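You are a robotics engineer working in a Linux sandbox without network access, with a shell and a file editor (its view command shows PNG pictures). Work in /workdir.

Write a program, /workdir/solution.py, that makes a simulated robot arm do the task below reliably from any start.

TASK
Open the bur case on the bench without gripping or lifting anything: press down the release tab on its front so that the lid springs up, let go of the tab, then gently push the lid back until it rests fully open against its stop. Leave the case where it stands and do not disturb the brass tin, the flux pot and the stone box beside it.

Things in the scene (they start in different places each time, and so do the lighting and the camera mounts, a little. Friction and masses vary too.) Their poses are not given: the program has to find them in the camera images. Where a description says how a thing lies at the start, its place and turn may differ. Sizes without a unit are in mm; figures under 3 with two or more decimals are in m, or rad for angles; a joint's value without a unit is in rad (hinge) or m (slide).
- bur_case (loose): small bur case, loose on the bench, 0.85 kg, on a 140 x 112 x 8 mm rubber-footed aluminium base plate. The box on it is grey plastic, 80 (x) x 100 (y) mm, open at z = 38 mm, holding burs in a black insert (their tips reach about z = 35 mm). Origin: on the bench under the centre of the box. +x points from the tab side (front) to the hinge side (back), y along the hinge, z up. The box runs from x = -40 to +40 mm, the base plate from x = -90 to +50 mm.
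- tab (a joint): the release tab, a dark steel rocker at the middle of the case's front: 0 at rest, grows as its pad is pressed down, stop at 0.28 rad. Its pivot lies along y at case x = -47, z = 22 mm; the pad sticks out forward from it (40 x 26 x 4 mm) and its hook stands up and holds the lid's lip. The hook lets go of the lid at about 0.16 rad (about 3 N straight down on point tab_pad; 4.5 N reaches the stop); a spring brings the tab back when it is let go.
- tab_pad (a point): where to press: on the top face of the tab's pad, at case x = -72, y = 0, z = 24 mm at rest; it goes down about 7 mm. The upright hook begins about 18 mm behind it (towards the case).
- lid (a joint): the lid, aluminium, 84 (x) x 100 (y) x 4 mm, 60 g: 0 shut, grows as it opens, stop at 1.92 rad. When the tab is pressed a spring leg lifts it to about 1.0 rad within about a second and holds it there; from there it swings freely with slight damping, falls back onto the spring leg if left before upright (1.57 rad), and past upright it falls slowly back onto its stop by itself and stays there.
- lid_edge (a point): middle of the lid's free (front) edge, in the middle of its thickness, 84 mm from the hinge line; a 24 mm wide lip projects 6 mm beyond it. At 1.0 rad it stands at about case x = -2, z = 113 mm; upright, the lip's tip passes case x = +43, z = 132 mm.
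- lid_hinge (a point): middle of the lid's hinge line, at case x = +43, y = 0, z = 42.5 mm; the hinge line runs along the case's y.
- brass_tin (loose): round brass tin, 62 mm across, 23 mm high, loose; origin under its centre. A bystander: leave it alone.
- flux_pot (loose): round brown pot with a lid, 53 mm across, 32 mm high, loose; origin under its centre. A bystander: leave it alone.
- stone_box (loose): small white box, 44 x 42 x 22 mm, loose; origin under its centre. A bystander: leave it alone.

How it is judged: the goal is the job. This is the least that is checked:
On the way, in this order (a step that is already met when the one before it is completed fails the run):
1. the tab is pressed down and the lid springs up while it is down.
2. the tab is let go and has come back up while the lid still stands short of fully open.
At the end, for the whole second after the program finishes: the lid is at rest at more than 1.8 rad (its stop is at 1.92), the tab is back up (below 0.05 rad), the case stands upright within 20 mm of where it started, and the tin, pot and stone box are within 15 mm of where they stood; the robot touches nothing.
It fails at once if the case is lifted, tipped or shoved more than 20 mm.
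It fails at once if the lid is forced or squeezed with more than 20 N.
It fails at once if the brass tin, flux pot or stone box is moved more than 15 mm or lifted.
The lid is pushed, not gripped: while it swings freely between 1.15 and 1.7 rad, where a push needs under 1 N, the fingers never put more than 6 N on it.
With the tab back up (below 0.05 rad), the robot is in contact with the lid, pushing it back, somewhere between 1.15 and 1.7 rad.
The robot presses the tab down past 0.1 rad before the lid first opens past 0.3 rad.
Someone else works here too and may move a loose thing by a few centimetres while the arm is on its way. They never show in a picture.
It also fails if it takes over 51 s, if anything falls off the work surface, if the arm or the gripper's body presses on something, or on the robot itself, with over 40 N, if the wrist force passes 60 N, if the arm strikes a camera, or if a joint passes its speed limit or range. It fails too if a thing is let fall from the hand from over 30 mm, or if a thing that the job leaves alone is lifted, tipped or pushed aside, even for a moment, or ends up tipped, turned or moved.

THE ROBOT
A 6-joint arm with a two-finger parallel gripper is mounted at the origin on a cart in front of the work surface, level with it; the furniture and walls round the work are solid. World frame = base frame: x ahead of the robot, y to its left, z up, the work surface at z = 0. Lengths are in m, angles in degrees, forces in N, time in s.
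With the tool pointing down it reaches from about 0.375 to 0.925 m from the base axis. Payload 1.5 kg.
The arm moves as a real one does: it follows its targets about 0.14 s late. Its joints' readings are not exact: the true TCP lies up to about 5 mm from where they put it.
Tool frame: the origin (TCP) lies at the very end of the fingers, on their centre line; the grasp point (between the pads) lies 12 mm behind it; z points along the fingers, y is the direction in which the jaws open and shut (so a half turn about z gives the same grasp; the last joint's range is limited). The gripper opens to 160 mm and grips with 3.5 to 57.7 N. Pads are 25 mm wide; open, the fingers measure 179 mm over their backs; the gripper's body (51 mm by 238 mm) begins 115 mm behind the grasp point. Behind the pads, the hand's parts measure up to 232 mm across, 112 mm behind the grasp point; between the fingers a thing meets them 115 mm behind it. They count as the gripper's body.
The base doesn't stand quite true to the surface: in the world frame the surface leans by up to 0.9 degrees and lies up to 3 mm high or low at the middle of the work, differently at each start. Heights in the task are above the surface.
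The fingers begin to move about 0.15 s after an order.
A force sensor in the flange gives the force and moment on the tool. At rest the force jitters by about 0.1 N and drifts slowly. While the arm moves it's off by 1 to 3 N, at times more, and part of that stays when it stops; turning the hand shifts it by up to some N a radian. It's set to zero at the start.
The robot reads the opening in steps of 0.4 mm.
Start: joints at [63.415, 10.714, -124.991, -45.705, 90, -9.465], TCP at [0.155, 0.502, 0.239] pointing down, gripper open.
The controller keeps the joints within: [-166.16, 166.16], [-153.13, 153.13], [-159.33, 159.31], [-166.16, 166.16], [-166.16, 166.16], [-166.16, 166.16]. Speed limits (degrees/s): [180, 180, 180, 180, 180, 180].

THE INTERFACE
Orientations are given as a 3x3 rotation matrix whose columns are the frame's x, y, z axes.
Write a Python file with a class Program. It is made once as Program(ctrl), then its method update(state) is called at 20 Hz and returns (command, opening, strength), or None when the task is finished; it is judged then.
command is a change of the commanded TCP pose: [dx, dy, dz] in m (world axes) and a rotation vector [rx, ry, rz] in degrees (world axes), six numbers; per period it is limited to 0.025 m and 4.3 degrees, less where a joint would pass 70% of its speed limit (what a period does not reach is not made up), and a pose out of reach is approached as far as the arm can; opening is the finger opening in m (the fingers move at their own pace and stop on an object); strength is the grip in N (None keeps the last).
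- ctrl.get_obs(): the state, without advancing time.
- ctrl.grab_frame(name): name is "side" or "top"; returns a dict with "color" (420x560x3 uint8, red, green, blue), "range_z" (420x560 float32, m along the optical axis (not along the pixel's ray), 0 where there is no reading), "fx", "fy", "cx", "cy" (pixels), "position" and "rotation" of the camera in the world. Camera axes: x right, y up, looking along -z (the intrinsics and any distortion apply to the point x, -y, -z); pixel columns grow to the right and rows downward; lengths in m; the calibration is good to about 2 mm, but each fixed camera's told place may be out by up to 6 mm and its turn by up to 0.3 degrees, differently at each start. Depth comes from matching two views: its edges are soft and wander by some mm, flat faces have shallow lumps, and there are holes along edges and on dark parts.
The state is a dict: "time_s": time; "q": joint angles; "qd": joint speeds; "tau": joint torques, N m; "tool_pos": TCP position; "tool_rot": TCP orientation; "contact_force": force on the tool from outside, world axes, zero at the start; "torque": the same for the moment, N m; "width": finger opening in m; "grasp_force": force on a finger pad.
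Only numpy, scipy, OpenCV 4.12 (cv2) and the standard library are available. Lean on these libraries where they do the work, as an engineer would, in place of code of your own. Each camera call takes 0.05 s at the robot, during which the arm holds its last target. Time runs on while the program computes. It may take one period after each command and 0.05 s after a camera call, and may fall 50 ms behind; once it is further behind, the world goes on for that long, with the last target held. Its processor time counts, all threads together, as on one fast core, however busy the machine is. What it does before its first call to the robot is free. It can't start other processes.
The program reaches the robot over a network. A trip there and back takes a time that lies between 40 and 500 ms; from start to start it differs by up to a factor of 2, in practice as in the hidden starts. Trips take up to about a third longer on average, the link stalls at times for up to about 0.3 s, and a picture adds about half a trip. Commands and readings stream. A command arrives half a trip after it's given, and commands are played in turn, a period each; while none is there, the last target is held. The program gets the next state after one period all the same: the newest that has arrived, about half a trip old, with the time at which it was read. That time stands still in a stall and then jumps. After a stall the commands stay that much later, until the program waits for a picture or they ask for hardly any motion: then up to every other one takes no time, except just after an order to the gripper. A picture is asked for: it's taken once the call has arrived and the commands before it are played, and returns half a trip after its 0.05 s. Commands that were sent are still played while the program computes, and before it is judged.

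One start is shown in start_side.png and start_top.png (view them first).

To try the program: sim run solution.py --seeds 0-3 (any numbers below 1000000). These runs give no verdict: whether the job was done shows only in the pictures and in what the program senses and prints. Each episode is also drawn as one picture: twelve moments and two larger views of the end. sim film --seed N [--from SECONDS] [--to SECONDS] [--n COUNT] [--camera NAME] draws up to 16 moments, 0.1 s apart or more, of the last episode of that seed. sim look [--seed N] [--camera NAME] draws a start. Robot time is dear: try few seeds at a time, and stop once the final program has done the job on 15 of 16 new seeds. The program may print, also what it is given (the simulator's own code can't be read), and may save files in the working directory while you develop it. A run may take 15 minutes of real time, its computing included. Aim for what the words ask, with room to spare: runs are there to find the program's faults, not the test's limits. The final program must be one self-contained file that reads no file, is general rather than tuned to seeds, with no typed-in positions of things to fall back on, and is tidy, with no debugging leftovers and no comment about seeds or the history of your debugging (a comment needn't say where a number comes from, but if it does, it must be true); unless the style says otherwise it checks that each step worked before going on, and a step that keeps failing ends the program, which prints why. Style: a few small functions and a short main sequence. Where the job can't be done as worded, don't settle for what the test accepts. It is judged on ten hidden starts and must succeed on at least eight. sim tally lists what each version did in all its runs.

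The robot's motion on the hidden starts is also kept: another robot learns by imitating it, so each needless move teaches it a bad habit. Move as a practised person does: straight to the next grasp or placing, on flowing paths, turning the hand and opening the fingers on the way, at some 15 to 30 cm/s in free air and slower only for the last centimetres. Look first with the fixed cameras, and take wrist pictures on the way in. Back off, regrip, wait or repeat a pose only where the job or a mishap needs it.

View /workdir/start_side.png

View /workdir/start_top.png

```bash
cd /workdir; ls -la; sim --help; sim run --help; sim look --help; sim film --help; python3 -c "import matplotlib; print(matplotlib.__version__)"; nproc
```

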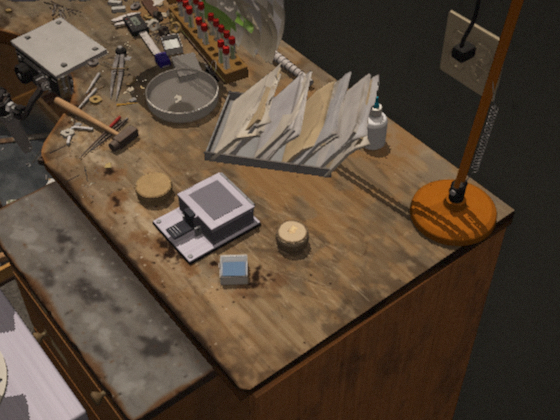

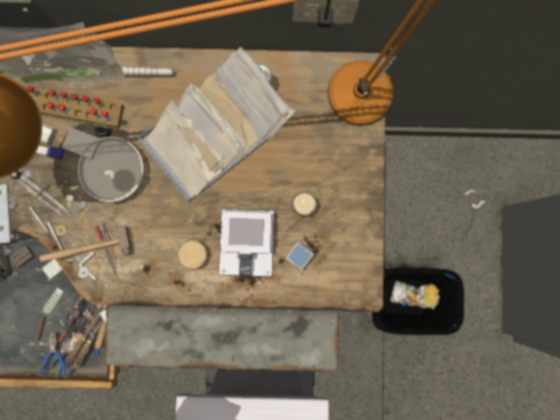

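```text
total 680
drwxr-xr-x  3 agent agent   4096 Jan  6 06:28 .
drwxr-xr-x 23 root  root    4096 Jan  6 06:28 ..
drwxr-xr-x  2 agent agent   4096 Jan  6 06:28 pics
-rw-r--r--  1 agent agent 399909 Jan  1  1970 start_side.png
-rw-r--r--  1 agent agent 279241 Jan  1  1970 start_top.png
usage: sim [-h] {run,look,film,tally} ...

positional arguments:
  {run,look,film,tally}

options:
  -h, --help            show this help message and exit
usage: sim run [-h] [--seeds SEEDS] [--film] program

positional arguments:
  program

options:
  -h, --help     show this help message and exit
  --seeds SEEDS
  --film
usage: sim look [-h] [--seed SEED] [--camera CAMERA]

options:
  -h, --help       show this help message and exit
  --seed SEED
  --camera CAMERA
usage: sim film [-h] [--seed SEED] [--from START] [--to STOP] [--n N]
                [--camera CAMERA]

options:
  -h, --help       show this help message and exit
  --seed SEED
  --from START
  --to STOP
  --n N
  --camera CAMERA
4
Traceback (most recent call last):
  File "<string>", line 1, in <module>
    import matplotlib; print(matplotlib.__version__)
    ^^^^^^^^^^^^^^^^^
ModuleNotFoundError: No module named 'matplotlib'
```

```bash
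cd /workdir; mkdir -p data; cat > cap.py <<'E'
import numpy as np, pickle, os, time
class Program:
    def __init__(s, ctrl):
        s.c=ctrl
        o=ctrl.get_obs(); d={'obs':o}
        for n in ('top','side'):
            d[n]=ctrl.grab_frame(n); print(n, ctrl.get_obs()['time_s'])
        d['top2']=ctrl.grab_frame('top')
        print(o)
        print({k:v for k,v in d['top'].items() if k not in('color','range_z')})
        print({k:v for k,v in d['side'].items() if k not in('color','range_z')})
        pickle.dump(d,open('/workdir/data/c%d.pkl'%time.time_ns(),'wb'))
    def update(s,st): return None
E
sim run cap.py --seeds 0-5; ls data pics
```

```text
seed 0: ran (1.78 s)
  peaks (forces smoothed over 0.04 s; joint_speed as a share of its limit): {'wrist_N': 0.05, 'joint_speed': 0.0}
  printed:
    top 0.1167
    side 0.2667
    {'time_s': 0.0, 'q': array([  63.41474113,   10.71511595, -124.99488903,  -45.36932105,
             90.00227234,   -9.46600186]), 'qd': array([ 0.0598955 , -0.03971419, -0.10018728, -0.04180423, -0.0825605 ,
            0.01403556]), 'tau': array([-1.27888571e-01, -3.46682420e+01,  2.15805330e+01, -5.02626441e+00,
           -7.72965861e-03,  7.86621059e-03]), 'tool_pos': array([0.15379953, 0.50025611, 0.23726663]), 'tool_rot': array([[ 0.29435376,  0.95569273, -0.00269648],
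           [ 0.95567858, -0.29436436, -0.0052996 ],
           [-0.00585853, -0.00101702, -0.99998232]]), 'contact_force': array([0., 0., 0.]), 'torque': array([-4.63535215e-05, -6.52208856e-04,  3.94527920e-04]), 'grasp_force': 0.0, 'width': 0.159919}
    {'fx': 641.8778816909413, 'fy': 641.8778816909413, 'cx': 275.1448642607564, 'cy': 206.9564747573488, 'position': array([ 0.44320682, -0.03250592,  1.37101246]), 'rotation': array([[ 0.00267629,  0.99673555, -0.0806913 ],
           [-0.99997424,  0.00213008, -0.0068545 ],
           [-0.00666025,  0.08070757,  0.99671557]])}
    {'fx': 835.194183001408, 'fy': 835.194183001408, 'cx': 268.97280726958144, 'cy': 205.05526620202292, 'position': array([-0.01973941, -0.7771485 ,  1.00307235]), 'rotation': array([[ 0.78218086,  0.46078006, -0.41937433],
           [-0.62262005,  0.55302102, -0.55363528],
           [-0.02318128,  0.69415379,  0.71945337]])}
seed 1: ran (1.69 s)
  peaks (forces smoothed over 0.04 s; joint_speed as a share of its limit): {'wrist_N': 0.05, 'joint_speed': 0.0}
  printed:
    top 0.0917
    side 0.2333
    {'time_s': 0.0, 'q': array([  63.42183835,   11.02831844, -124.9952035 ,  -45.37163451,
             90.00704632,   -9.46508571]), 'qd': array([-0.02390332,  0.02709009, -0.05154637, -0.0032607 ,  0.1177462 ,
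            0.07373857]), 'tau': array([-4.10776955e-01, -3.17971688e+01,  2.17321956e+01, -5.00388187e+00,
           -3.49758460e-03,  2.00087528e-02]), 'tool_pos': array([0.15346716, 0.49978591, 0.23445227]), 'tool_rot': array([[ 0.29422999,  0.9557205 , -0.00520041],
           [ 0.95566899, -0.2942692 , -0.01012001],
           [-0.01120222, -0.00199226, -0.99993527]]), 'contact_force': array([0., 0., 0.]), 'torque': array([0.00755947, 0.00503936, 0.00284849]), 'grasp_force': 0.0, 'width': 0.159919}
    {'fx': 641.8778816909413, 'fy': 641.8778816909413, 'cx': 275.1448642607564, 'cy': 206.9564747573488, 'position': array([ 0.45957061, -0.03062981,  1.36467958]), 'rotation': array([[-0.01921452,  0.99884741, -0.0439847 ],
           [-0.9997938 , -0.01890644,  0.0074097 ],
           [ 0.00656957,  0.044118  ,  0.99900473]])}
    {'fx': 835.194183001408, 'fy': 835.194183001408, 'cx': 268.97280726958144, 'cy': 205.05526620202292, 'position': array([ 0.01042192, -0.76290798,  1.03668475]), 'rotation': array([[ 0.79127381,  0.46780387, -0.39375791],
           [-0.61123926,  0.58777068, -0.53001151],
           [-0.01650208,  0.66006452,  0.75102764]])}
seed 2: ran (1.83 s)
  peaks (forces smoothed over 0.04 s; joint_speed as a share of its limit): {'wrist_N': 0.03, 'joint_speed': 0.0}
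  printed:
    top 0.2083
    side 0.35
    {'time_s': 0.0, 'q': array([  63.41406727,   10.71547148, -124.99515144,  -45.36974562,
             89.99917947,   -9.46475406]), 'qd': array([-0.03367   , -0.05552342,  0.08443135,  0.03140473,  0.06914617,
           -0.10502868]), 'tau': array([-1.78796558e-02, -3.48511722e+01,  2.15266385e+01, -5.02100835e+00,
           -1.45140825e-03, -1.66869841e-02]), 'tool_pos': array([0.15381827, 0.5002468 , 0.23726294]), 'tool_rot': array([[ 2.94385783e-01,  9.55682996e-01, -2.64978329e-03],
           [ 9.55668638e-01, -2.94396129e-01, -5.32674084e-03],
           [-5.87076159e-03, -9.64198013e-04, -9.99982302e-01]]), 'contact_force': array([0., 0., 0.]), 'torque': array([-0.00011605,  0.00109823,  0.00082817]), 'grasp_force': 0.0, 'width': 0.159919}
    {'fx': 641.8778816909413, 'fy': 641.8778816909413, 'cx': 275.1448642607564, 'cy': 206.9564747573488, 'position': array([ 0.42522479, -0.05376327,  1.39162894]), 'rotation': array([[-0.02935787,  0.99629874, -0.08078943],
           [-0.99944696, -0.03052103, -0.01320011],
           [-0.01561703,  0.08035722,  0.99664378]])}
    {'fx': 835.194183001408, 'fy': 835.194183001408, 'cx': 268.97280726958144, 'cy': 205.05526620202292, 'position': array([-3.09849023e-05, -7.79422742e-01,  1.01499014e+00]), 'rotation': array([[ 0.79680115,  0.43903618, -0.41515678],
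           [-0.60397185,  0.55816149, -0.56892333],
           [-0.0180534 ,  0.70406177,  0.70990922]])}
seed 3: ran (1.67 s)
  peaks (forces smoothed over 0.04 s; joint_speed as a share of its limit): {'wrist_N': 0.04, 'joint_speed': 0.0}
  printed:
    top 0.1
    side 0.2167
    {'time_s': 0.0, 'q': array([  63.40721726,   11.0350348 , -124.99525081,  -45.37362224,
             89.99545552,   -9.46522578]), 'qd': array([-0.06802373,  0.06007497,  0.03191314,  0.07810824, -0.0250742 ,
           -0.04674097]), 'tau': array([ 4.94209043e-01, -3.25460783e+01,  2.14279318e+01, -4.94975646e+00,
            4.16931902e-02, -3.41406822e-03]), 'tool_pos': array([0.15364308, 0.49971902, 0.23439851]), 'tool_rot': array([[ 0.29447092,  0.95564705, -0.00505941],
           [ 0.95559342, -0.29450884, -0.01028377],
           [-0.0113177 , -0.00180647, -0.99993432]]), 'contact_force': array([0., 0., 0.]), 'torque': array([-0.00595115,  0.00093211,  0.00453671]), 'grasp_force': 0.0, 'width': 0.159919}
    {'fx': 641.8778816909413, 'fy': 641.8778816909413, 'cx': 275.1448642607564, 'cy': 206.9564747573488, 'position': array([ 0.42351752, -0.04568468,  1.38356748]), 'rotation': array([[-0.01242106,  0.99679726, -0.07899965],
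           [-0.9998923 , -0.01299951, -0.00681218],
           [-0.00781732,  0.07890652,  0.99685137]])}
    {'fx': 835.194183001408, 'fy': 835.194183001408, 'cx': 268.97280726958144, 'cy': 205.05526620202292, 'position': array([-0.03548616, -0.77564643,  1.00737843]), 'rotation': array([[ 0.80784895,  0.40322953, -0.42986744],
           [-0.58851585,  0.59156712, -0.55108751],
           [ 0.03208068,  0.69817927,  0.71520384]])}
seed 4: ran (1.72 s)
  peaks (forces smoothed over 0.04 s; joint_speed as a share of its limit): {'wrist_N': 0.13, 'joint_speed': 0.0}
  printed:
    top 0.1167
    side 0.2583
    {'time_s': 0.0, 'q': array([  63.41953849,   10.71824223, -125.46311769,  -45.37011617,
             90.00516397,   -9.46527704]), 'qd': array([-0.03171849,  0.0515334 , -0.07751885, -0.02982589, -0.0798718 ,
            0.02897734]), 'tau': array([-4.53214356e-01, -3.45026235e+01,  1.98217750e+01, -5.02805538e+00,
           -4.16373744e-02, -1.41366975e-02]), 'tool_pos': array([0.15185309, 0.49649346, 0.23367922]), 'tool_rot': array([[ 0.29424947,  0.95570711, -0.00641584],
           [ 0.95562682, -0.29430948, -0.01262163],
           [-0.01395082, -0.00241724, -0.99989976]]), 'contact_force': array([0., 0., 0.]), 'torque': array([ 0.00105569, -0.00197449,  0.00923963]), 'grasp_force': 0.0, 'width': 0.159919}
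    {'fx': 641.8778816909413, 'fy': 641.8778816909413, 'cx': 275.1448642607564, 'cy': 206.9564747573488, 'position': array([ 0.45681671, -0.02993974,  1.36406441]), 'rotation': array([[-0.03282287,  0.99670114, -0.07422604],
           [-0.99942173, -0.03207102,  0.01129883],
           [ 0.00888106,  0.07455397,  0.99717743]])}
    {'fx': 835.194183001408, 'fy': 835.194183001408, 'cx': 268.97280726958144, 'cy': 205.05526620202292, 'position': array([-0.0042704 , -0.75974697,  1.0398555 ]), 'rotation': array([[ 0.79317064,  0.44280098, -0.41810002],
           [-0.60894535,  0.58581145, -0.5347995 ],
           [ 0.00811804,  0.67878732,  0.73429004]])}
seed 5: ran (1.94 s)
  peaks (forces smoothed over 0.04 s; joint_speed as a share of its limit): {'wrist_N': 0.03, 'joint_speed': 0.0}
  printed:
    top 0.1
    side 0.4667
    {'time_s': 0.0, 'q': array([  63.41565258,   11.03529772, -124.99509282,  -45.37420971,
             90.00311795,   -9.46572428]), 'qd': array([ 0.02331656,  0.12237863, -0.03451985, -0.10881589,  0.02589081,
           -0.00642502]), 'tau': array([-1.82597241e-02, -3.26264630e+01,  2.13914612e+01, -4.95477098e+00,
           -3.25595221e-02,  1.07359992e-02]), 'tool_pos': array([0.15353829, 0.49976149, 0.23439943]), 'tool_rot': array([[ 0.29432207,  0.95569229, -0.00517372],
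           [ 0.95563963, -0.29436117, -0.01021714],
           [-0.01128738, -0.00193709, -0.99993442]]), 'contact_force': array([0., 0., 0.]), 'torque': array([-0.00889214, -0.00312746, -0.00075862]), 'grasp_force': 0.0, 'width': 0.159919}
    {'fx': 641.8778816909413, 'fy': 641.8778816909413, 'cx': 275.1448642607564, 'cy': 206.9564747573488, 'position': array([ 0.41962533, -0.05127404,  1.38946137]), 'rotation': array([[-0.01984916,  0.99585901, -0.08871778],
           [-0.99974597, -0.02071736, -0.00887594],
           [-0.01067718,  0.08851906,  0.99601726]])}
    {'fx': 835.194183001408, 'fy': 835.194183001408, 'cx': 268.97280726958144, 'cy': 205.05526620202292, 'position': array([ 0.00881728, -0.78697205,  1.00517054]), 'rotation': array([[ 0.81245789,  0.43045451, -0.39321889],
           [-0.58256651,  0.57279361, -0.57664871],
           [-0.02298776,  0.69757895,  0.71613907]])}
6 run
data:
c1799216928883161772.pkl
c1799216928883584143.pkl
c1799216929109636369.pkl
c1799216929469844710.pkl
c1799216939200499814.pkl
c1799216942715607339.pkl

pics:
```

```bash
cd /workdir; cat > viz.py <<'E'
import numpy as np, pickle, glob, cv2
def cloud(f):
    z=f['range_z'].astype(float); v,u=np.indices(z.shape)
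    p=np.stack([(u-f['cx'])/f['fx']*z,-(v-f['cy'])/f['fy']*z,-z],-1)
    return p@f['rotation'].T+f['position']
def proj(f,P):
    p=(P-f['position'])@f['rotation']
    return np.stack([f['cx']+f['fx']*p[...,0]/-p[...,2], f['cy']-f['fy']*p[...,1]/-p[...,2]],-1)
if __name__=='__main__':
  for cam in ('top','side'):
    rows=[]
    for fn in sorted(glob.glob('data/c*.pkl')):
        d=pickle.load(open(fn,'rb')); f=d[cam]
        c=proj(f,np.array([.53,0.02,0])).astype(int); print(c)
        P=cloud(f); h=cv2.applyColorMap(np.clip((P[...,2]+.01)/.07*255,0,255).astype(np.uint8),cv2.COLORMAP_JET); h[f['range_z']==0]=0
        sl=np.s_[max(c[1]-85,0):c[1]+85,c[0]-100:c[0]+100]
        rows.append(np.hstack([cv2.resize(a[sl],(480,408),interpolation=cv2.INTER_CUBIC if i==0 else cv2.INTER_NEAREST) for i,a in enumerate((f['color'][...,::-1],h))]))
    cv2.imwrite(cam+'.png',np.vstack([np.hstack(rows[i:i+2]) for i in (0,2,4)]))
E
python3 viz.py
```

View /workdir/top.png

View /workdir/side.png

```text
[249 208]
[254 218]
[246 202]
[249 211]
[244 221]
[248 213]
[242 207]
[243 206]
[238 193]
[243 226]
[233 212]
[254 213]
```

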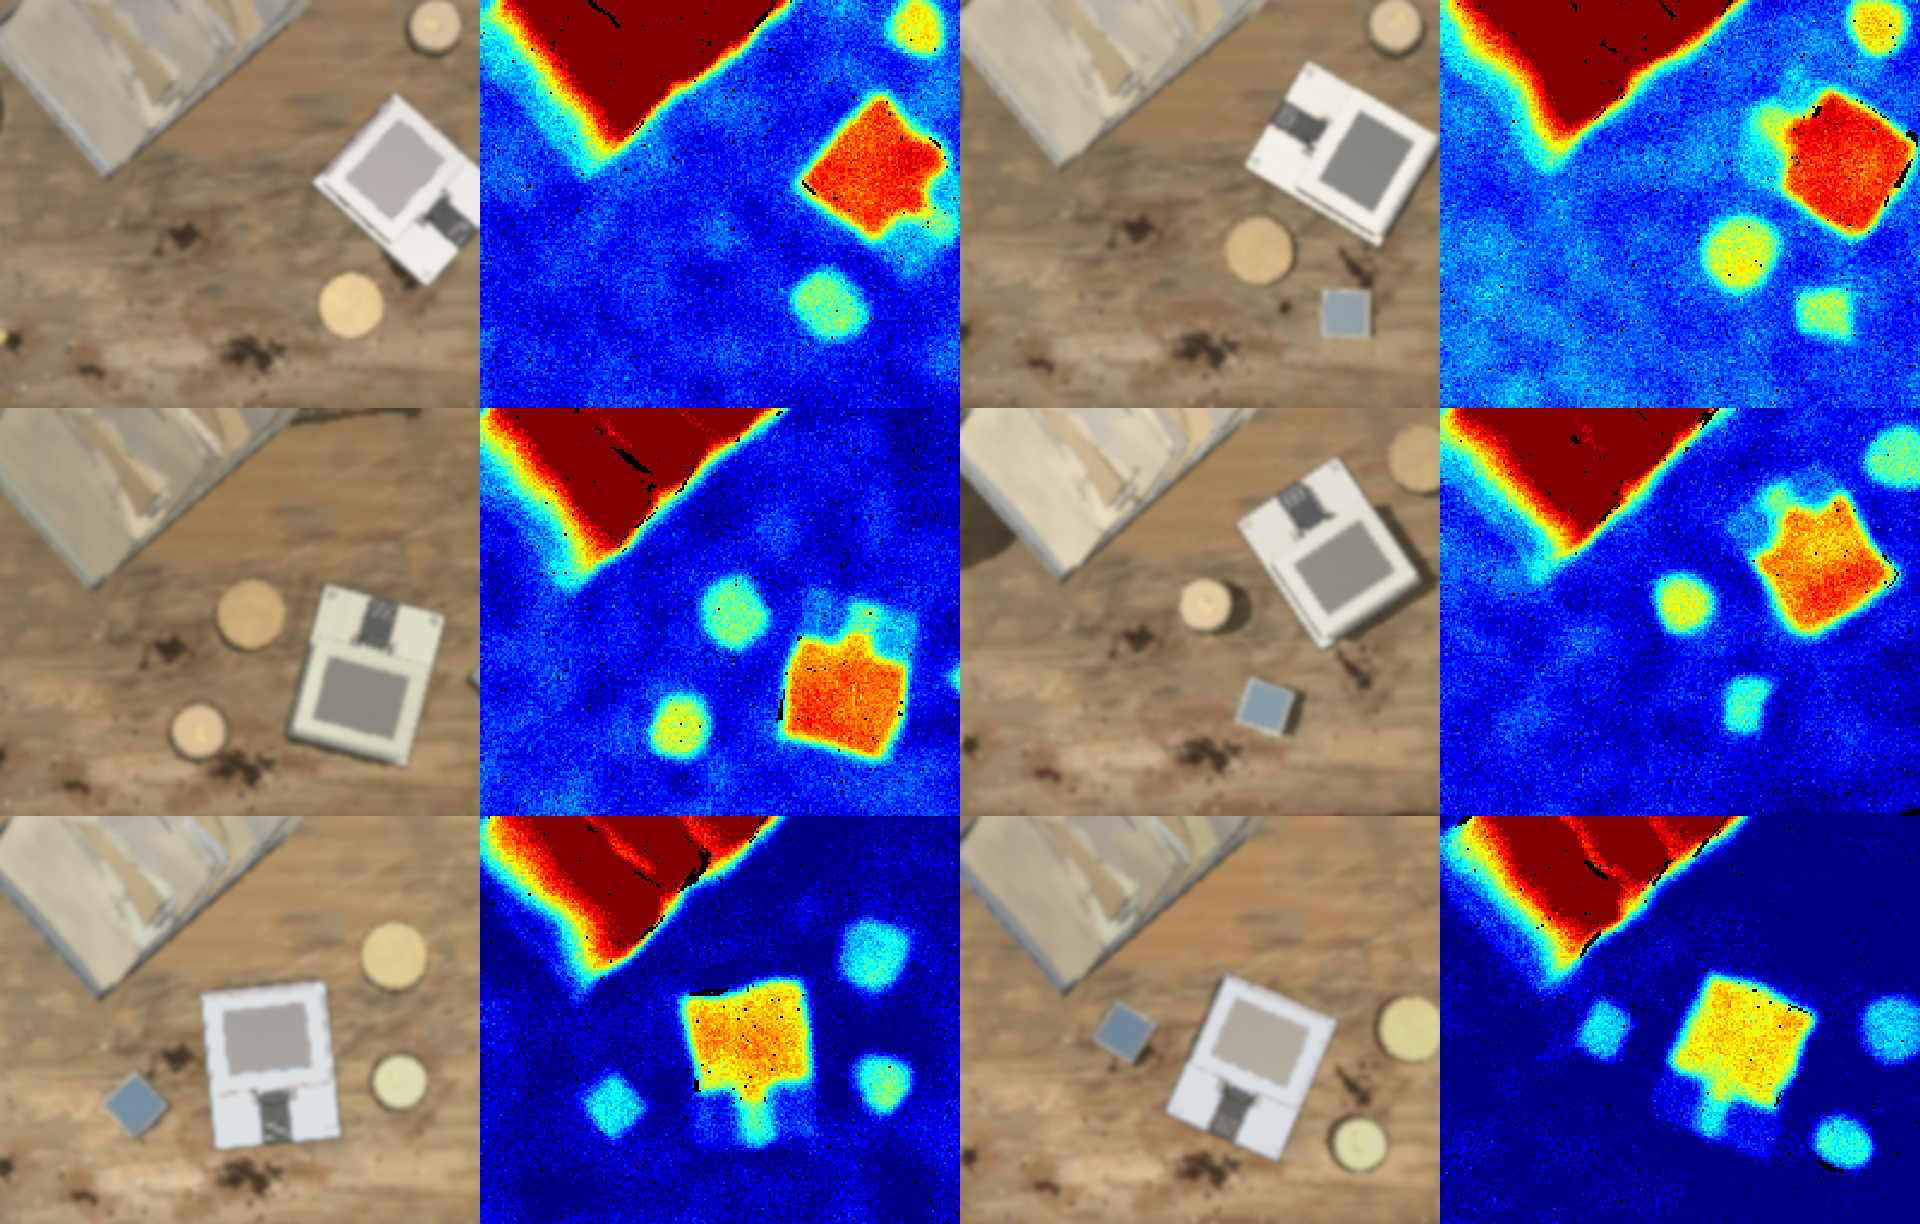

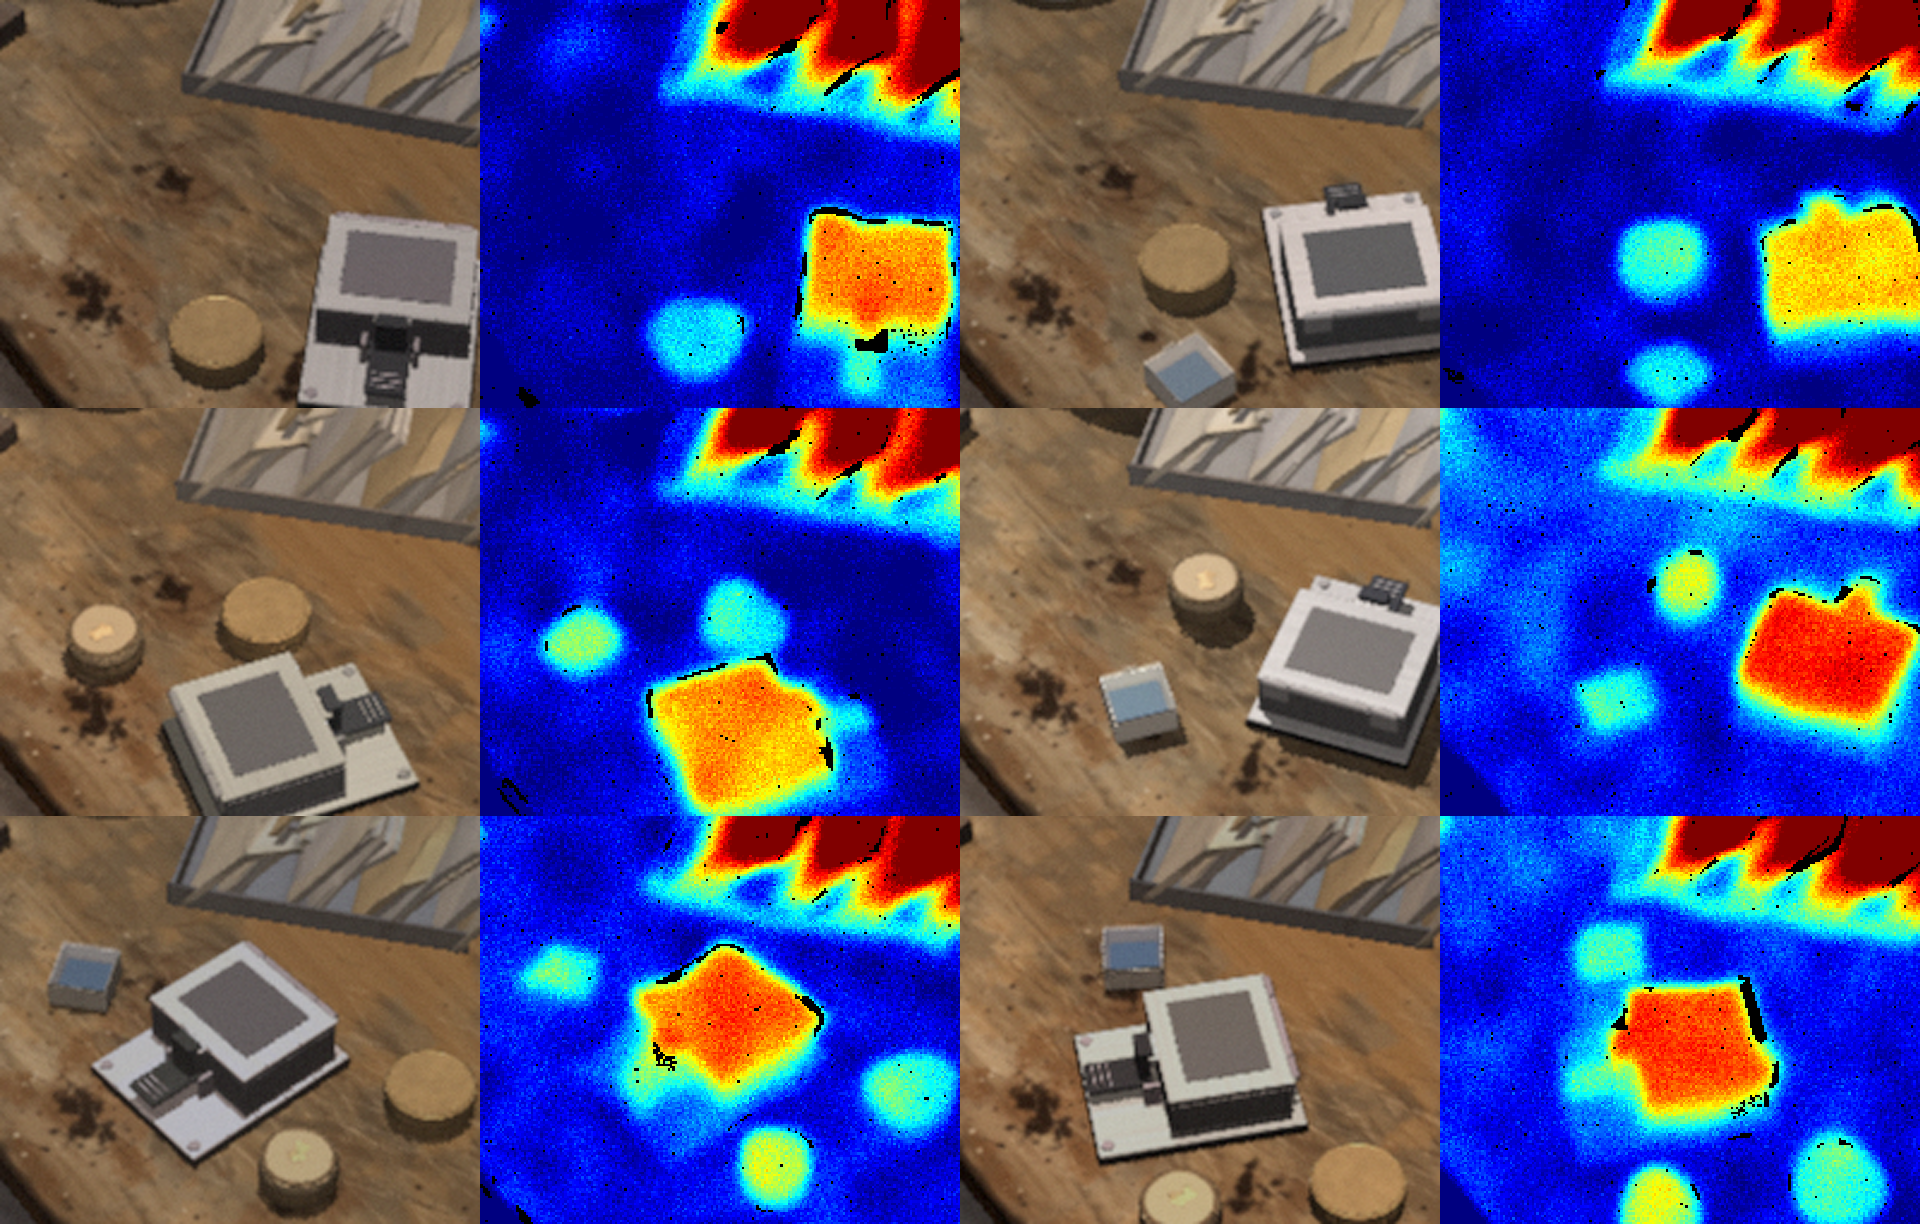

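```bash
cd /workdir; ls -R pics; sim look --seed 0; sim look --seed 0 --camera foo; sim film --seed 0 --n 2; cat > hm.py <<'E'
from viz import *
d=pickle.load(open(sorted(glob.glob('data/c*.pkl'))[0],'rb'))
H=np.full((600,800),-1.)
for n in('top','side'):
    f=d[n];P=cloud(f)[f['range_z']>0]
    i=((1.3-P[:,0])/.002).astype(int);j=((.8-P[:,1])/.002).astype(int);k=(i>=0)&(i<600)&(j>=0)&(j<800)
    np.maximum.at(H,(i[k],j[k]),P[k,2])
H=cv2.dilate(H,np.ones((2,2)))
im=cv2.applyColorMap(np.clip((H+.05)/.65*255,0,255).astype(np.uint8),cv2.COLORMAP_TURBO);im[H<-.1]=0
im=cv2.resize(im,None,fx=2,fy=2)
for x in np.arange(.2,1.3,.1): cv2.line(im,(0,int((1.3-x)*1000)),(1600,int((1.3-x)*1000)),(128,)*3);cv2.putText(im,'%.1f'%x,(0,int((1.3-x)*1000)),0,.6,(255,)*3)
for y in np.arange(-.7,.8,.1): cv2.line(im,(int((.8-y)*1000),0),(int((.8-y)*1000),1200),(128,)*3);cv2.putText(im,'%.1f'%y,(int((.8-y)*1000),20),0,.6,(255,)*3)
cv2.imwrite('hm.png',im)
for x in np.arange(1.0,.25,-.05): print('%.2f'%x,' '.join('%4d'%(1000*H[int((1.3-x)/.002)-12:int((1.3-x)/.002)+13,int((.8-y)/.002)-12:int((.8-y)/.002)+13].max()) for y in np.arange(.6,-.5,-.05)))
print('    ',' '.join('%4d'%round(y*100) for y in np.arange(.6,-.5,-.05)))
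E
python3 hm.py
```

View /workdir/hm.png

```text
pics:
picture: /workdir/pics/look_1.png
picture: /workdir/pics/part_0_0.png
1.00 -1000 -1000 -1000 -1000 -1000 -1000 -1000 -1000 -1000 -1000 -1000 -1000 -1000 -1000 -1000 -1000 -1000 -1000 -1000 -1000 -1000 -1000
0.95 -1000 -1000 -1000 -1000 -1000 -1000 -1000 -1000 -1000 -1000 -1000 -1000 -1000 -1000 -1000 -1000 -1000 -1000 -1000 -1000 -1000 -1000
0.90 -1000 -1000  209  255  257  250  247  246  251  291  243  269  297  321  354  379  401  354  235  220  209  213
0.85 -1000   96  168  191  202  213  170  289  357  398  393  394  374   60  272  284  411  430  212 -286 -1000 -834
0.80   18   30  139  157   99  100   90  456  475  483  515  536  532  106   16   39  396  453   30 -1000 -1000 -849
0.75   17   53   70  320  424  445  452  467  477  487  503  536  547  116   83   36   39   41   20 -1000 -1000 -853
0.70   15   21   13   64  402  378   66   27   94  111  106  106  116  106   17   39   33   10  -44 -1000 -1000 -853
0.65   13   18   47  161  407  396   23   25   56   95  113  108   97   10   30   39   30   23  -73 -1000 -1000 -858
0.60    7   42   66  313  401  369   18   23   18   69  104   99   12   34   53   57   33   31  -13 -1000 -1000 -854
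0.55   15   26   20   17   12   22   20   20   15   30   30   11   10   55   56   59   43   13  -29 -1000 -1000 -862
0.50   14   22   18   15   14   10   28   28    8   12   10   11   13   33   53   53   29   13  -24 -342 -606 -824
0.45   10   21   17   10   19   19   23   27    9    9   11    8    9   30   30   14   11    5  -58 -345 -604 -646
0.40  -58  -47 -218  -36    5   11   10   16    8    8    9    8    9   28   29   13   10    8  -45 -336 -551 -606
0.35  -58 -235 -211 -171  -11   10    9   11    6   10    8    6    8    5    5    6   10    8  -49 -336 -574 -585
0.30 -240 -234 -207 -180 -186  -79  -42  -42  -44  -45  -45  -36  -45  -44  -41  -43  -50 -245 -470 -576 -612 -626
       60   55   50   45   40   35   30   25   20   15   10    5    0   -5  -10  -15  -20  -25  -30  -35  -40  -45
refused: cameras: side, top
```

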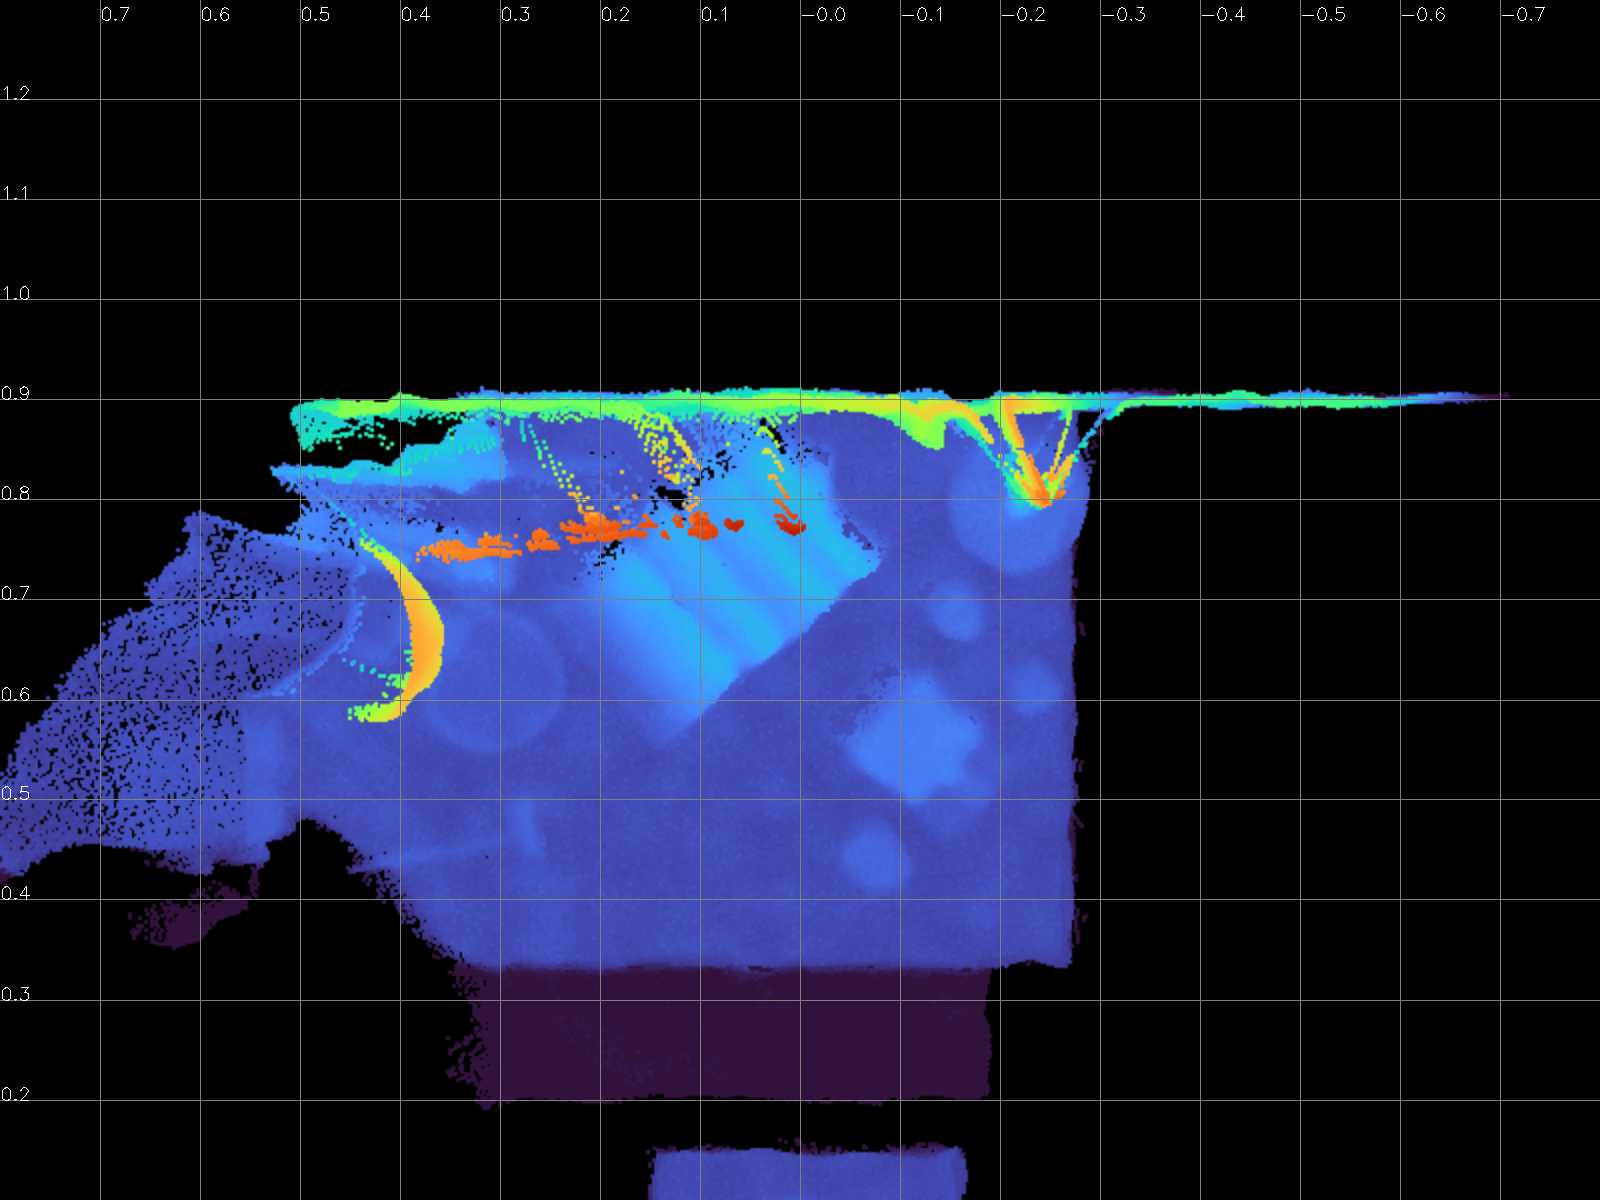

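```bash
cd /workdir; cat > p1.py <<'E'
from viz import *
from scipy import ndimage as ni, optimize as op
import time
def bench(P):
    q=P[::4,::4].reshape(-1,3); q=q[(abs(q[:,2])<.025)&(q[:,0]>.36)&(q[:,0]<.75)&(abs(q[:,1])<.27)]
    A=np.c_[q[:,:2],np.ones(len(q))]; c=np.array([0,0,np.median(q[:,2])])
    for t in(.01,.006,.004,.004):
        k=abs(A@c-q[:,2])<t; c=np.linalg.lstsq(A[k],q[k,2],rcond=None)[0]
    return c
def rz(a): return np.array([[np.cos(a),-np.sin(a),0],[np.sin(a),np.cos(a),0],[0,0,1]])
out=[]
for fn in sorted(glob.glob('data/c*.pkl')):
    d=pickle.load(open(fn,'rb')); row=[]
    f=d['top'];P=cloud(f);c=bench(P);h=P[...,2]-P[...,:2]@c[:2]-c[2]
    m=ni.binary_opening(ni.binary_closing((h>.034)&(h<.06)),iterations=5); L,n=ni.label(m)
    best=None
    for i in range(1,n+1):
        q=P[L==i][:,:2].astype(np.float32); r=cv2.minAreaRect(q); s=sorted(r[1]); e=abs(s[0]-.084)+abs(s[1]-.1)
        if best is None or e<best[0]: best=(e,r)
    r=best[1]; a=np.radians(r[2])+(0 if r[1][0]<r[1][1] else np.pi/2)
    loc=(P-[*r[0],0])@rz(a); k=(abs(loc[...,1])<.012)&(abs(abs(loc[...,0])-.07)<.015)
    if h[k&(loc[...,0]>0)].mean()>h[k&(loc[...,0]<0)].mean(): a+=np.pi
    print(r,a, c, bench(cloud(d['side'])), c@[.5,-.08,1], bench(cloud(d['side']))@[.5,-.08,1])
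    g=np.mgrid[-.11:.09:.0005,-.08:.08:.0005]
    for cam in('top','side'):
        f=d[cam]; cc=bench(cloud(f))
        for z in(.0445,.024):
            W=np.stack([g[0],g[1],0*g[0]+z],-1)@rz(a).T+[*r[0],cc@[*r[0],1]]
            uv=proj(f,W).astype(np.float32); row.append(cv2.remap(f['color'][...,::-1].copy(),uv,None,cv2.INTER_CUBIC))
    out.append(np.hstack(row))
cv2.imwrite('o.png',np.vstack(out[:4]))
E
python3 p1.py
```

View /workdir/o.png

```text
((0.5224431753158569, -0.08479495346546173), (0.09096086025238037, 0.19432751834392548), 44.40779495239258) 0.775062235469769 [ 0.01553714  0.00131475 -0.00684922] [ 0.01758048 -0.00267192 -0.0151619 ] 0.0008141706990607653 -0.006157911098837137
((0.5252212285995483, -0.08852721750736237), (0.10575556755065918, 0.19852428138256073), 57.644649505615234) 4.1476815836209004 [0.00525838 0.01101691 0.00188651] [-0.00236864  0.01067859 -0.00572632] 0.003634345335859275 -0.007764920633141617
((0.46126240491867065, -0.08460275083780289), (0.1024215966463089, 0.0974433571100235), 73.30159759521484) 2.8501505518033534 [-0.01455712  0.00395685  0.00597782] [-0.01566211 -0.00066967  0.00250415] -0.0016172905354366373 -0.0052733305490633
((0.5330548286437988, -0.07754960656166077), (0.10347616672515869, 0.1951027810573578), 49.62026596069336) 0.8660370167293663 [ 0.00952753  0.0114891  -0.0072119 ] [ 0.01233465  0.01985672 -0.00581203] -0.00336725984712094 -0.001233241117372984
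((0.5047066807746887, -0.005816515535116196), (0.10330886393785477, 0.10174871981143951), 11.163870811462402) 4.907235283312 [-0.00766051  0.00151034 -0.00378644] [-0.00691244  0.00337446  0.00105188] -0.007737520803328665 -0.0026742980290898957
((0.4990295469760895, -0.03183361142873764), (0.10463415086269379, 0.12563234567642212), 63.967506408691406) 4.258036254712032 [-0.00165909  0.01050631 -0.01108774] [ 0.00525994  0.01594893 -0.00408981] -0.012757786169729873 -0.0027357574406164506
```

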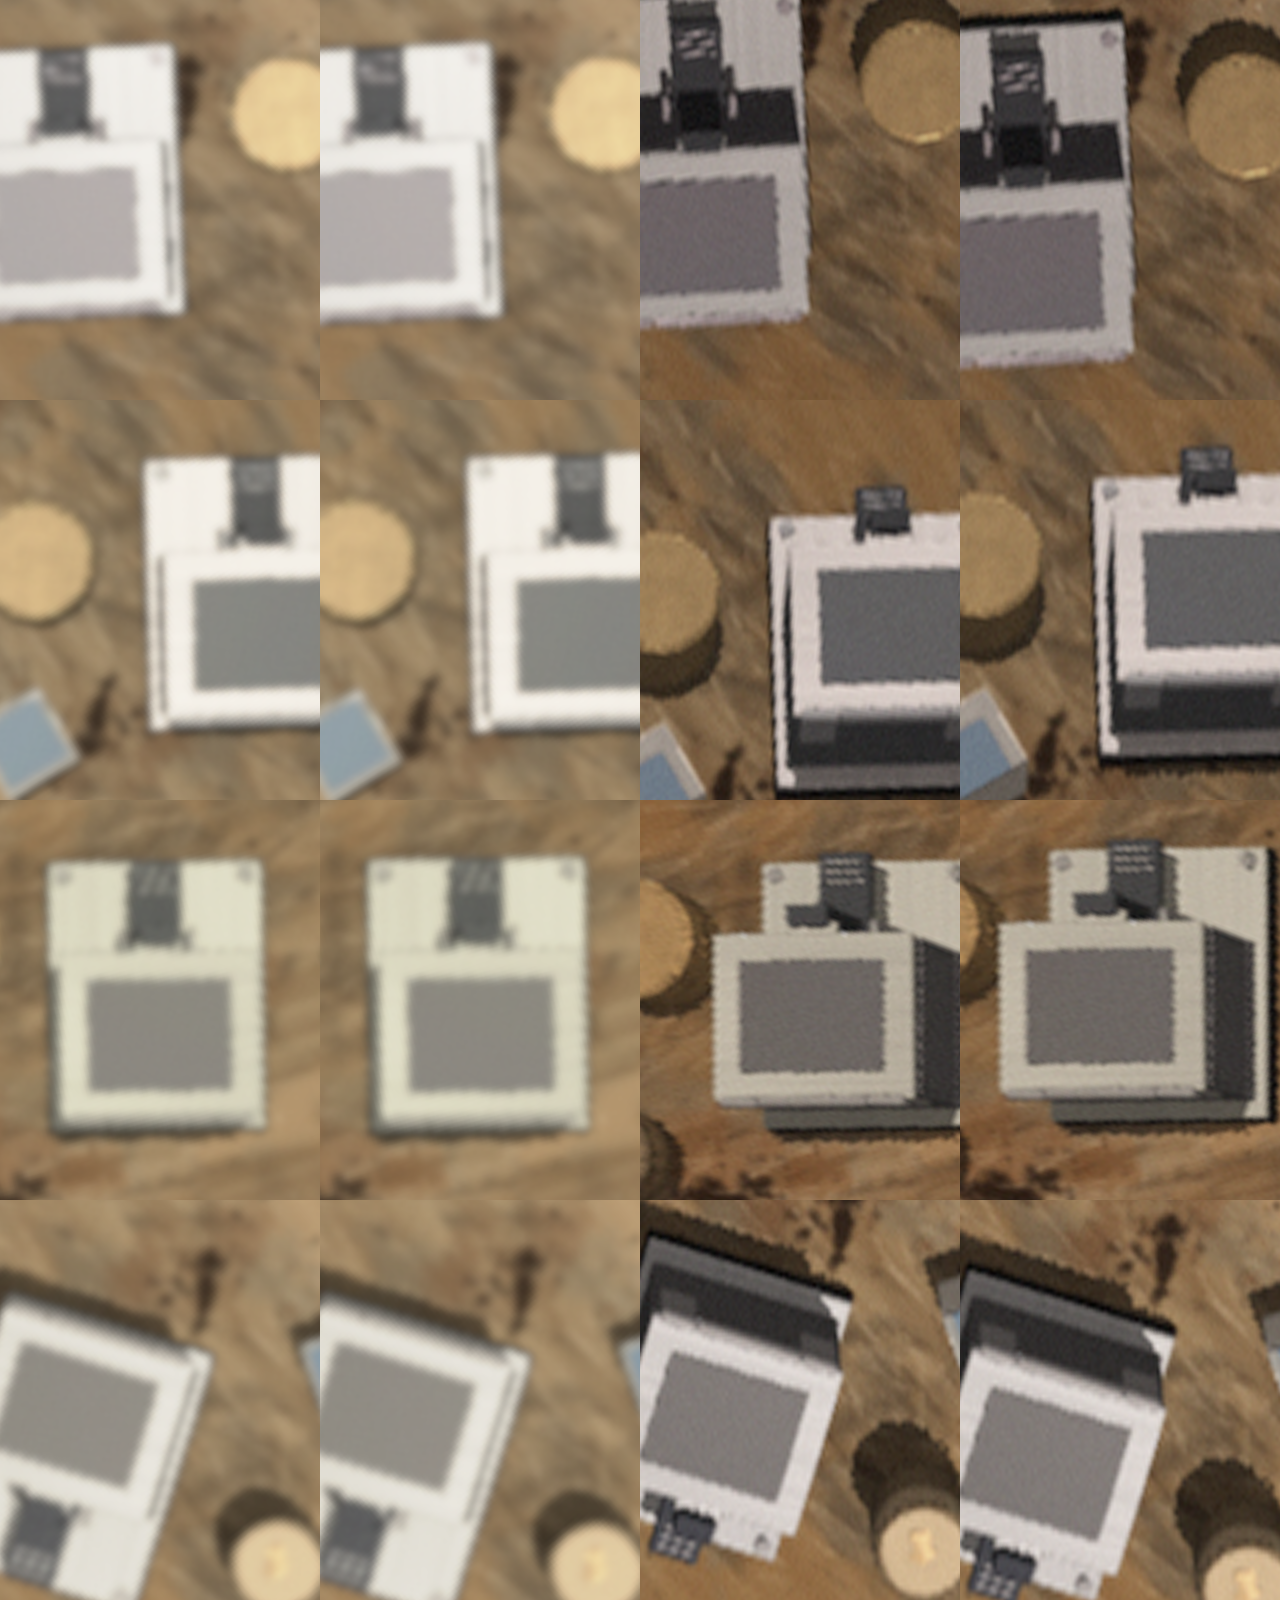

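```bash
cd /workdir; cat > vis.py <<'E'
import cv2
import numpy as np
from scipy.ndimage import map_coordinates
from scipy.optimize import minimize
from scipy.spatial.transform import Rotation

LID_TOP = 0.0445
PANEL = (-0.027, 0.029, 0.036)
WORK_AREA = (np.array([0.30, -0.35]), np.array([0.80, 0.35]))

def turn(yaw):
    return Rotation.from_euler("z", yaw).as_matrix()

def to_world(pose, points):
    return np.asarray(points) @ turn(pose[3]).T + pose[:3]

def project(frame, points):
    p = (points - frame["position"]) @ frame["rotation"]
    return np.stack([frame["cx"] - frame["fx"] * p[..., 0] / p[..., 2],
                     frame["cy"] + frame["fy"] * p[..., 1] / p[..., 2]], -1)

def cloud(frame):
    v, u = np.indices(frame["range_z"].shape)
    rays = np.stack([(u - frame["cx"]) / frame["fx"], (frame["cy"] - v) / frame["fy"], -np.ones(u.shape)], -1)
    return (rays * frame["range_z"][..., None]) @ frame["rotation"].T + frame["position"]

def above_bench(frame):
    points = cloud(frame)
    q = points[::4, ::4].reshape(-1, 3)
    q = q[(abs(q[:, 2]) < 0.03) & np.all((q[:, :2] > WORK_AREA[0]) & (q[:, :2] < WORK_AREA[1]), 1)]
    terms = np.c_[q[:, :2], np.ones(len(q))]
    plane = np.array([0, 0, np.median(q[:, 2])])
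    for band in (0.01, 0.006, 0.004):
        near = abs(terms @ plane - q[:, 2]) < band
        plane = np.linalg.lstsq(terms[near], q[near, 2], rcond=None)[0]
    points[..., 2] -= points[..., :2] @ plane[:2] + plane[2]
    return points

def find_case(frame, cell=0.004):
    low, high = WORK_AREA
    x, y = np.mgrid[low[0]:high[0]:cell, low[1]:high[1]:cell]
    heights = cv2.medianBlur(above_bench(frame)[..., 2].astype(np.float32), 5)
    pixels = project(frame, np.stack([x, y, np.full_like(x, 0.03)], -1)).astype(np.float32)
    seen = np.clip(cv2.remap(heights, pixels, None, cv2.INTER_LINEAR), 0, 0.1)
    grid = np.moveaxis(np.mgrid[-25:26, -25:26] * cell, 0, -1)
    best = (np.inf, None)
    for yaw in np.radians(np.arange(0, 360, 10)):
        u, v = np.moveaxis(grid @ turn(yaw)[:2, :2], -1, 0)
        model = np.select([(abs(u - 0.001) < 0.043) & (abs(v) < 0.05),
                           (abs(u + 0.065) < 0.023) & (abs(v) < 0.013),
                           (abs(u + 0.02) < 0.07) & (abs(v) < 0.056)], [LID_TOP, 0.024, 0.008])
        mask = ((abs(u + 0.015) < 0.08) & (abs(v) < 0.068)).astype(np.float32)
        error = cv2.matchTemplate(seen, model.astype(np.float32), cv2.TM_SQDIFF, mask=mask) / mask.sum()
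        least, _, (j, i), _ = cv2.minMaxLoc(error)
        if least < best[0]:
            best = (least, np.array([x[i + 25, 0], y[0, j + 25], 0, yaw]))
    return best[1], np.sqrt(best[0])

def panel_outline(margin):
    x0, x1, y1 = PANEL
    s = np.linspace(-0.85, 0.85, 12)
    xs, ys = (x0 + x1) / 2 + s * (x1 - x0) / 2, s * y1
    return np.array([(x, side * (y1 + margin), LID_TOP) for side in (-1, 1) for x in xs]
                    + [(x, y, LID_TOP) for x in (x0 - margin, x1 + margin) for y in ys])

def fit_panel(frame, guess, reach=0.06, swing=24, cell=0.002):
    grey = np.log(frame["color"].mean(2, dtype=np.float32) + 10)
    def contrast(pose, margin):
        inner, outer = (map_coordinates(grey, project(frame, to_world(pose, panel_outline(m))).T[::-1], order=1)
                        for m in (-margin, margin))
        return outer - inner
    n = int((reach + 0.05) / cell); k = int(0.05 / cell)
    x, y = np.mgrid[-n:n + 1, -n:n + 1] * cell
    best = (-np.inf, None)
    u, v = np.mgrid[-k:k + 1, -k:k + 1] * cell
    edge = np.maximum(abs(u - 0.001) - 0.028, abs(v) - 0.036)
    model = (edge > 0).astype(np.float32); mask = (edge < 0.010).astype(np.float32)
    for yaw in guess[3] + np.radians(np.arange(-swing, swing + 1, 4)):
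        pose = np.r_[guess[:3], yaw]
        pixels = project(frame, to_world(pose, np.stack([x, y, np.full_like(x, LID_TOP)], -1)))
        flat = cv2.remap(grey, pixels.astype(np.float32), None, cv2.INTER_LINEAR)
        _, score, _, (j, i) = cv2.minMaxLoc(cv2.matchTemplate(flat, model, cv2.TM_CCOEFF_NORMED, mask=mask))
        if score > best[0]:
            best = (score, np.r_[to_world(pose, [x[i + k, 0], y[0, j + k], 0]), yaw])
    pose = best[1]
    axes = np.diag([0.001, 0.001, 0, 0.02])[[0, 1, 3]]
    fit = minimize(lambda d: -np.tanh(contrast(pose + d @ axes, 0.0015) / 0.5).mean(), np.zeros(3), method="Nelder-Mead",
                   options=dict(initial_simplex=np.r_[np.zeros((1, 3)), np.eye(3)], xatol=0.1, fatol=1e-3))
    pose = pose + fit.x @ axes
    return pose, best[0], np.mean(contrast(pose, 0.003) > 0.1)
E
cat > t1.py <<'E'
from vis import *
import glob,pickle,time
np.set_printoptions(precision=4,suppress=True); cv2.setNumThreads(1)
for fn in sorted(glob.glob('data/c*.pkl')):
    d=pickle.load(open(fn,'rb')); t=time.time()
    p,e=find_case(d['top']); t1=time.time()
    a=fit_panel(d['top'],p); t2=time.time(); b=fit_panel(d['side'],p)
    print(p,e,t1-t,t2-t1,'\n  ',a,'\n  ',b,(a[0]-b[0])*1000, (fit_panel(d['top2'],p)[0]-a[0])*1000, find_case(d['side']))
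E
python3 t1.py
```

```text
[ 0.56   -0.118   0.      0.8727] 0.007390046338101143 0.6120092868804932 0.28116679191589355 
   (array([ 0.557 , -0.1177,  0.    ,  0.8216]), 0.9522045254707336, np.float64(1.0)) 
   (array([ 0.5569, -0.1178,  0.    ,  0.8195]), 0.9638083577156067, np.float64(1.0)) [0.152  0.0985 0.     2.1688] [ 0.0146  0.0104  0.     -1.5996] (array([ 0.56  , -0.122 ,  0.    ,  6.1087]), np.float64(0.015777201435661373))
[ 0.564  -0.126   0.      4.1888] 0.010195424137061497 0.5840175151824951 0.3449671268463135 
   (array([ 0.5664, -0.1213,  0.    ,  4.1734]), 0.9560686945915222, np.float64(1.0)) 
   (array([ 0.5582, -0.1199,  0.    ,  4.1716]), 0.9735590815544128, np.float64(1.0)) [ 8.2624 -1.4663  0.      1.7671] [-0.0133 -0.0139  0.     -0.9004] (array([ 0.572 , -0.118 ,  0.    ,  1.2217]), np.float64(0.017567667068816704))
[ 0.456  -0.086   0.      2.9671] 0.00702173735899982 0.49164724349975586 0.2880096435546875 
   (array([ 0.4553, -0.0824,  0.    ,  2.8747]), 0.9516968727111816, np.float64(1.0)) 
   (array([ 0.4606, -0.0942,  0.    ,  2.866 ]), 0.957026481628418, np.float64(1.0)) [-5.33   11.7749  0.      8.7212] [ 0.0458  0.0229  0.     -1.1103] (array([ 0.464 , -0.09  ,  0.    ,  2.9671]), np.float64(0.014758341976925486))
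[ 0.564  -0.106   0.      3.6652] 0.007491256170987247 0.5046014785766602 0.3124978542327881 
   (array([ 0.5647, -0.1066,  0.    ,  3.7052]), 0.9501418471336365, np.float64(1.0)) 
   (array([ 0.5645, -0.1002,  0.    ,  3.6982]), 0.9568502902984619, np.float64(1.0)) [ 0.2369 -6.4402  0.      7.0822] [-0.0183 -0.0159  0.      0.6369] (array([ 0.564 , -0.094 ,  0.    ,  3.6652]), np.float64(0.012457199834718768))
[ 0.516 -0.002  0.     0.   ] 0.00860597859034983 0.509788990020752 0.2871105670928955 
   (array([ 0.5112, -0.0016,  0.    ,  0.0764]), 0.9505224227905273, np.float64(1.0)) 
   (array([ 0.5142, -0.0032,  0.    ,  0.0799]), 0.9644199013710022, np.float64(1.0)) [-3.0135  1.6155  0.     -3.5986] [-0.0187  0.0126  0.      1.3074] (array([0.524 , 0.006 , 0.    , 0.1745]), np.float64(0.015458612476702289))
[ 0.512  -0.034   0.      5.9341] 0.008334165034678286 0.5233430862426758 0.28450608253479004 
   (array([ 0.5074, -0.0334,  0.    ,  5.8564]), 0.953605055809021, np.float64(1.0)) 
   (array([ 0.5073, -0.0304,  0.    ,  5.8594]), 0.9525380730628967, np.float64(1.0)) [ 0.1004 -3.0483  0.     -3.047 ] [-0.0662  0.0555  0.     -0.6539] (array([ 0.512 , -0.018 ,  0.    ,  1.2217]), np.float64(0.017069858547990095))
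```

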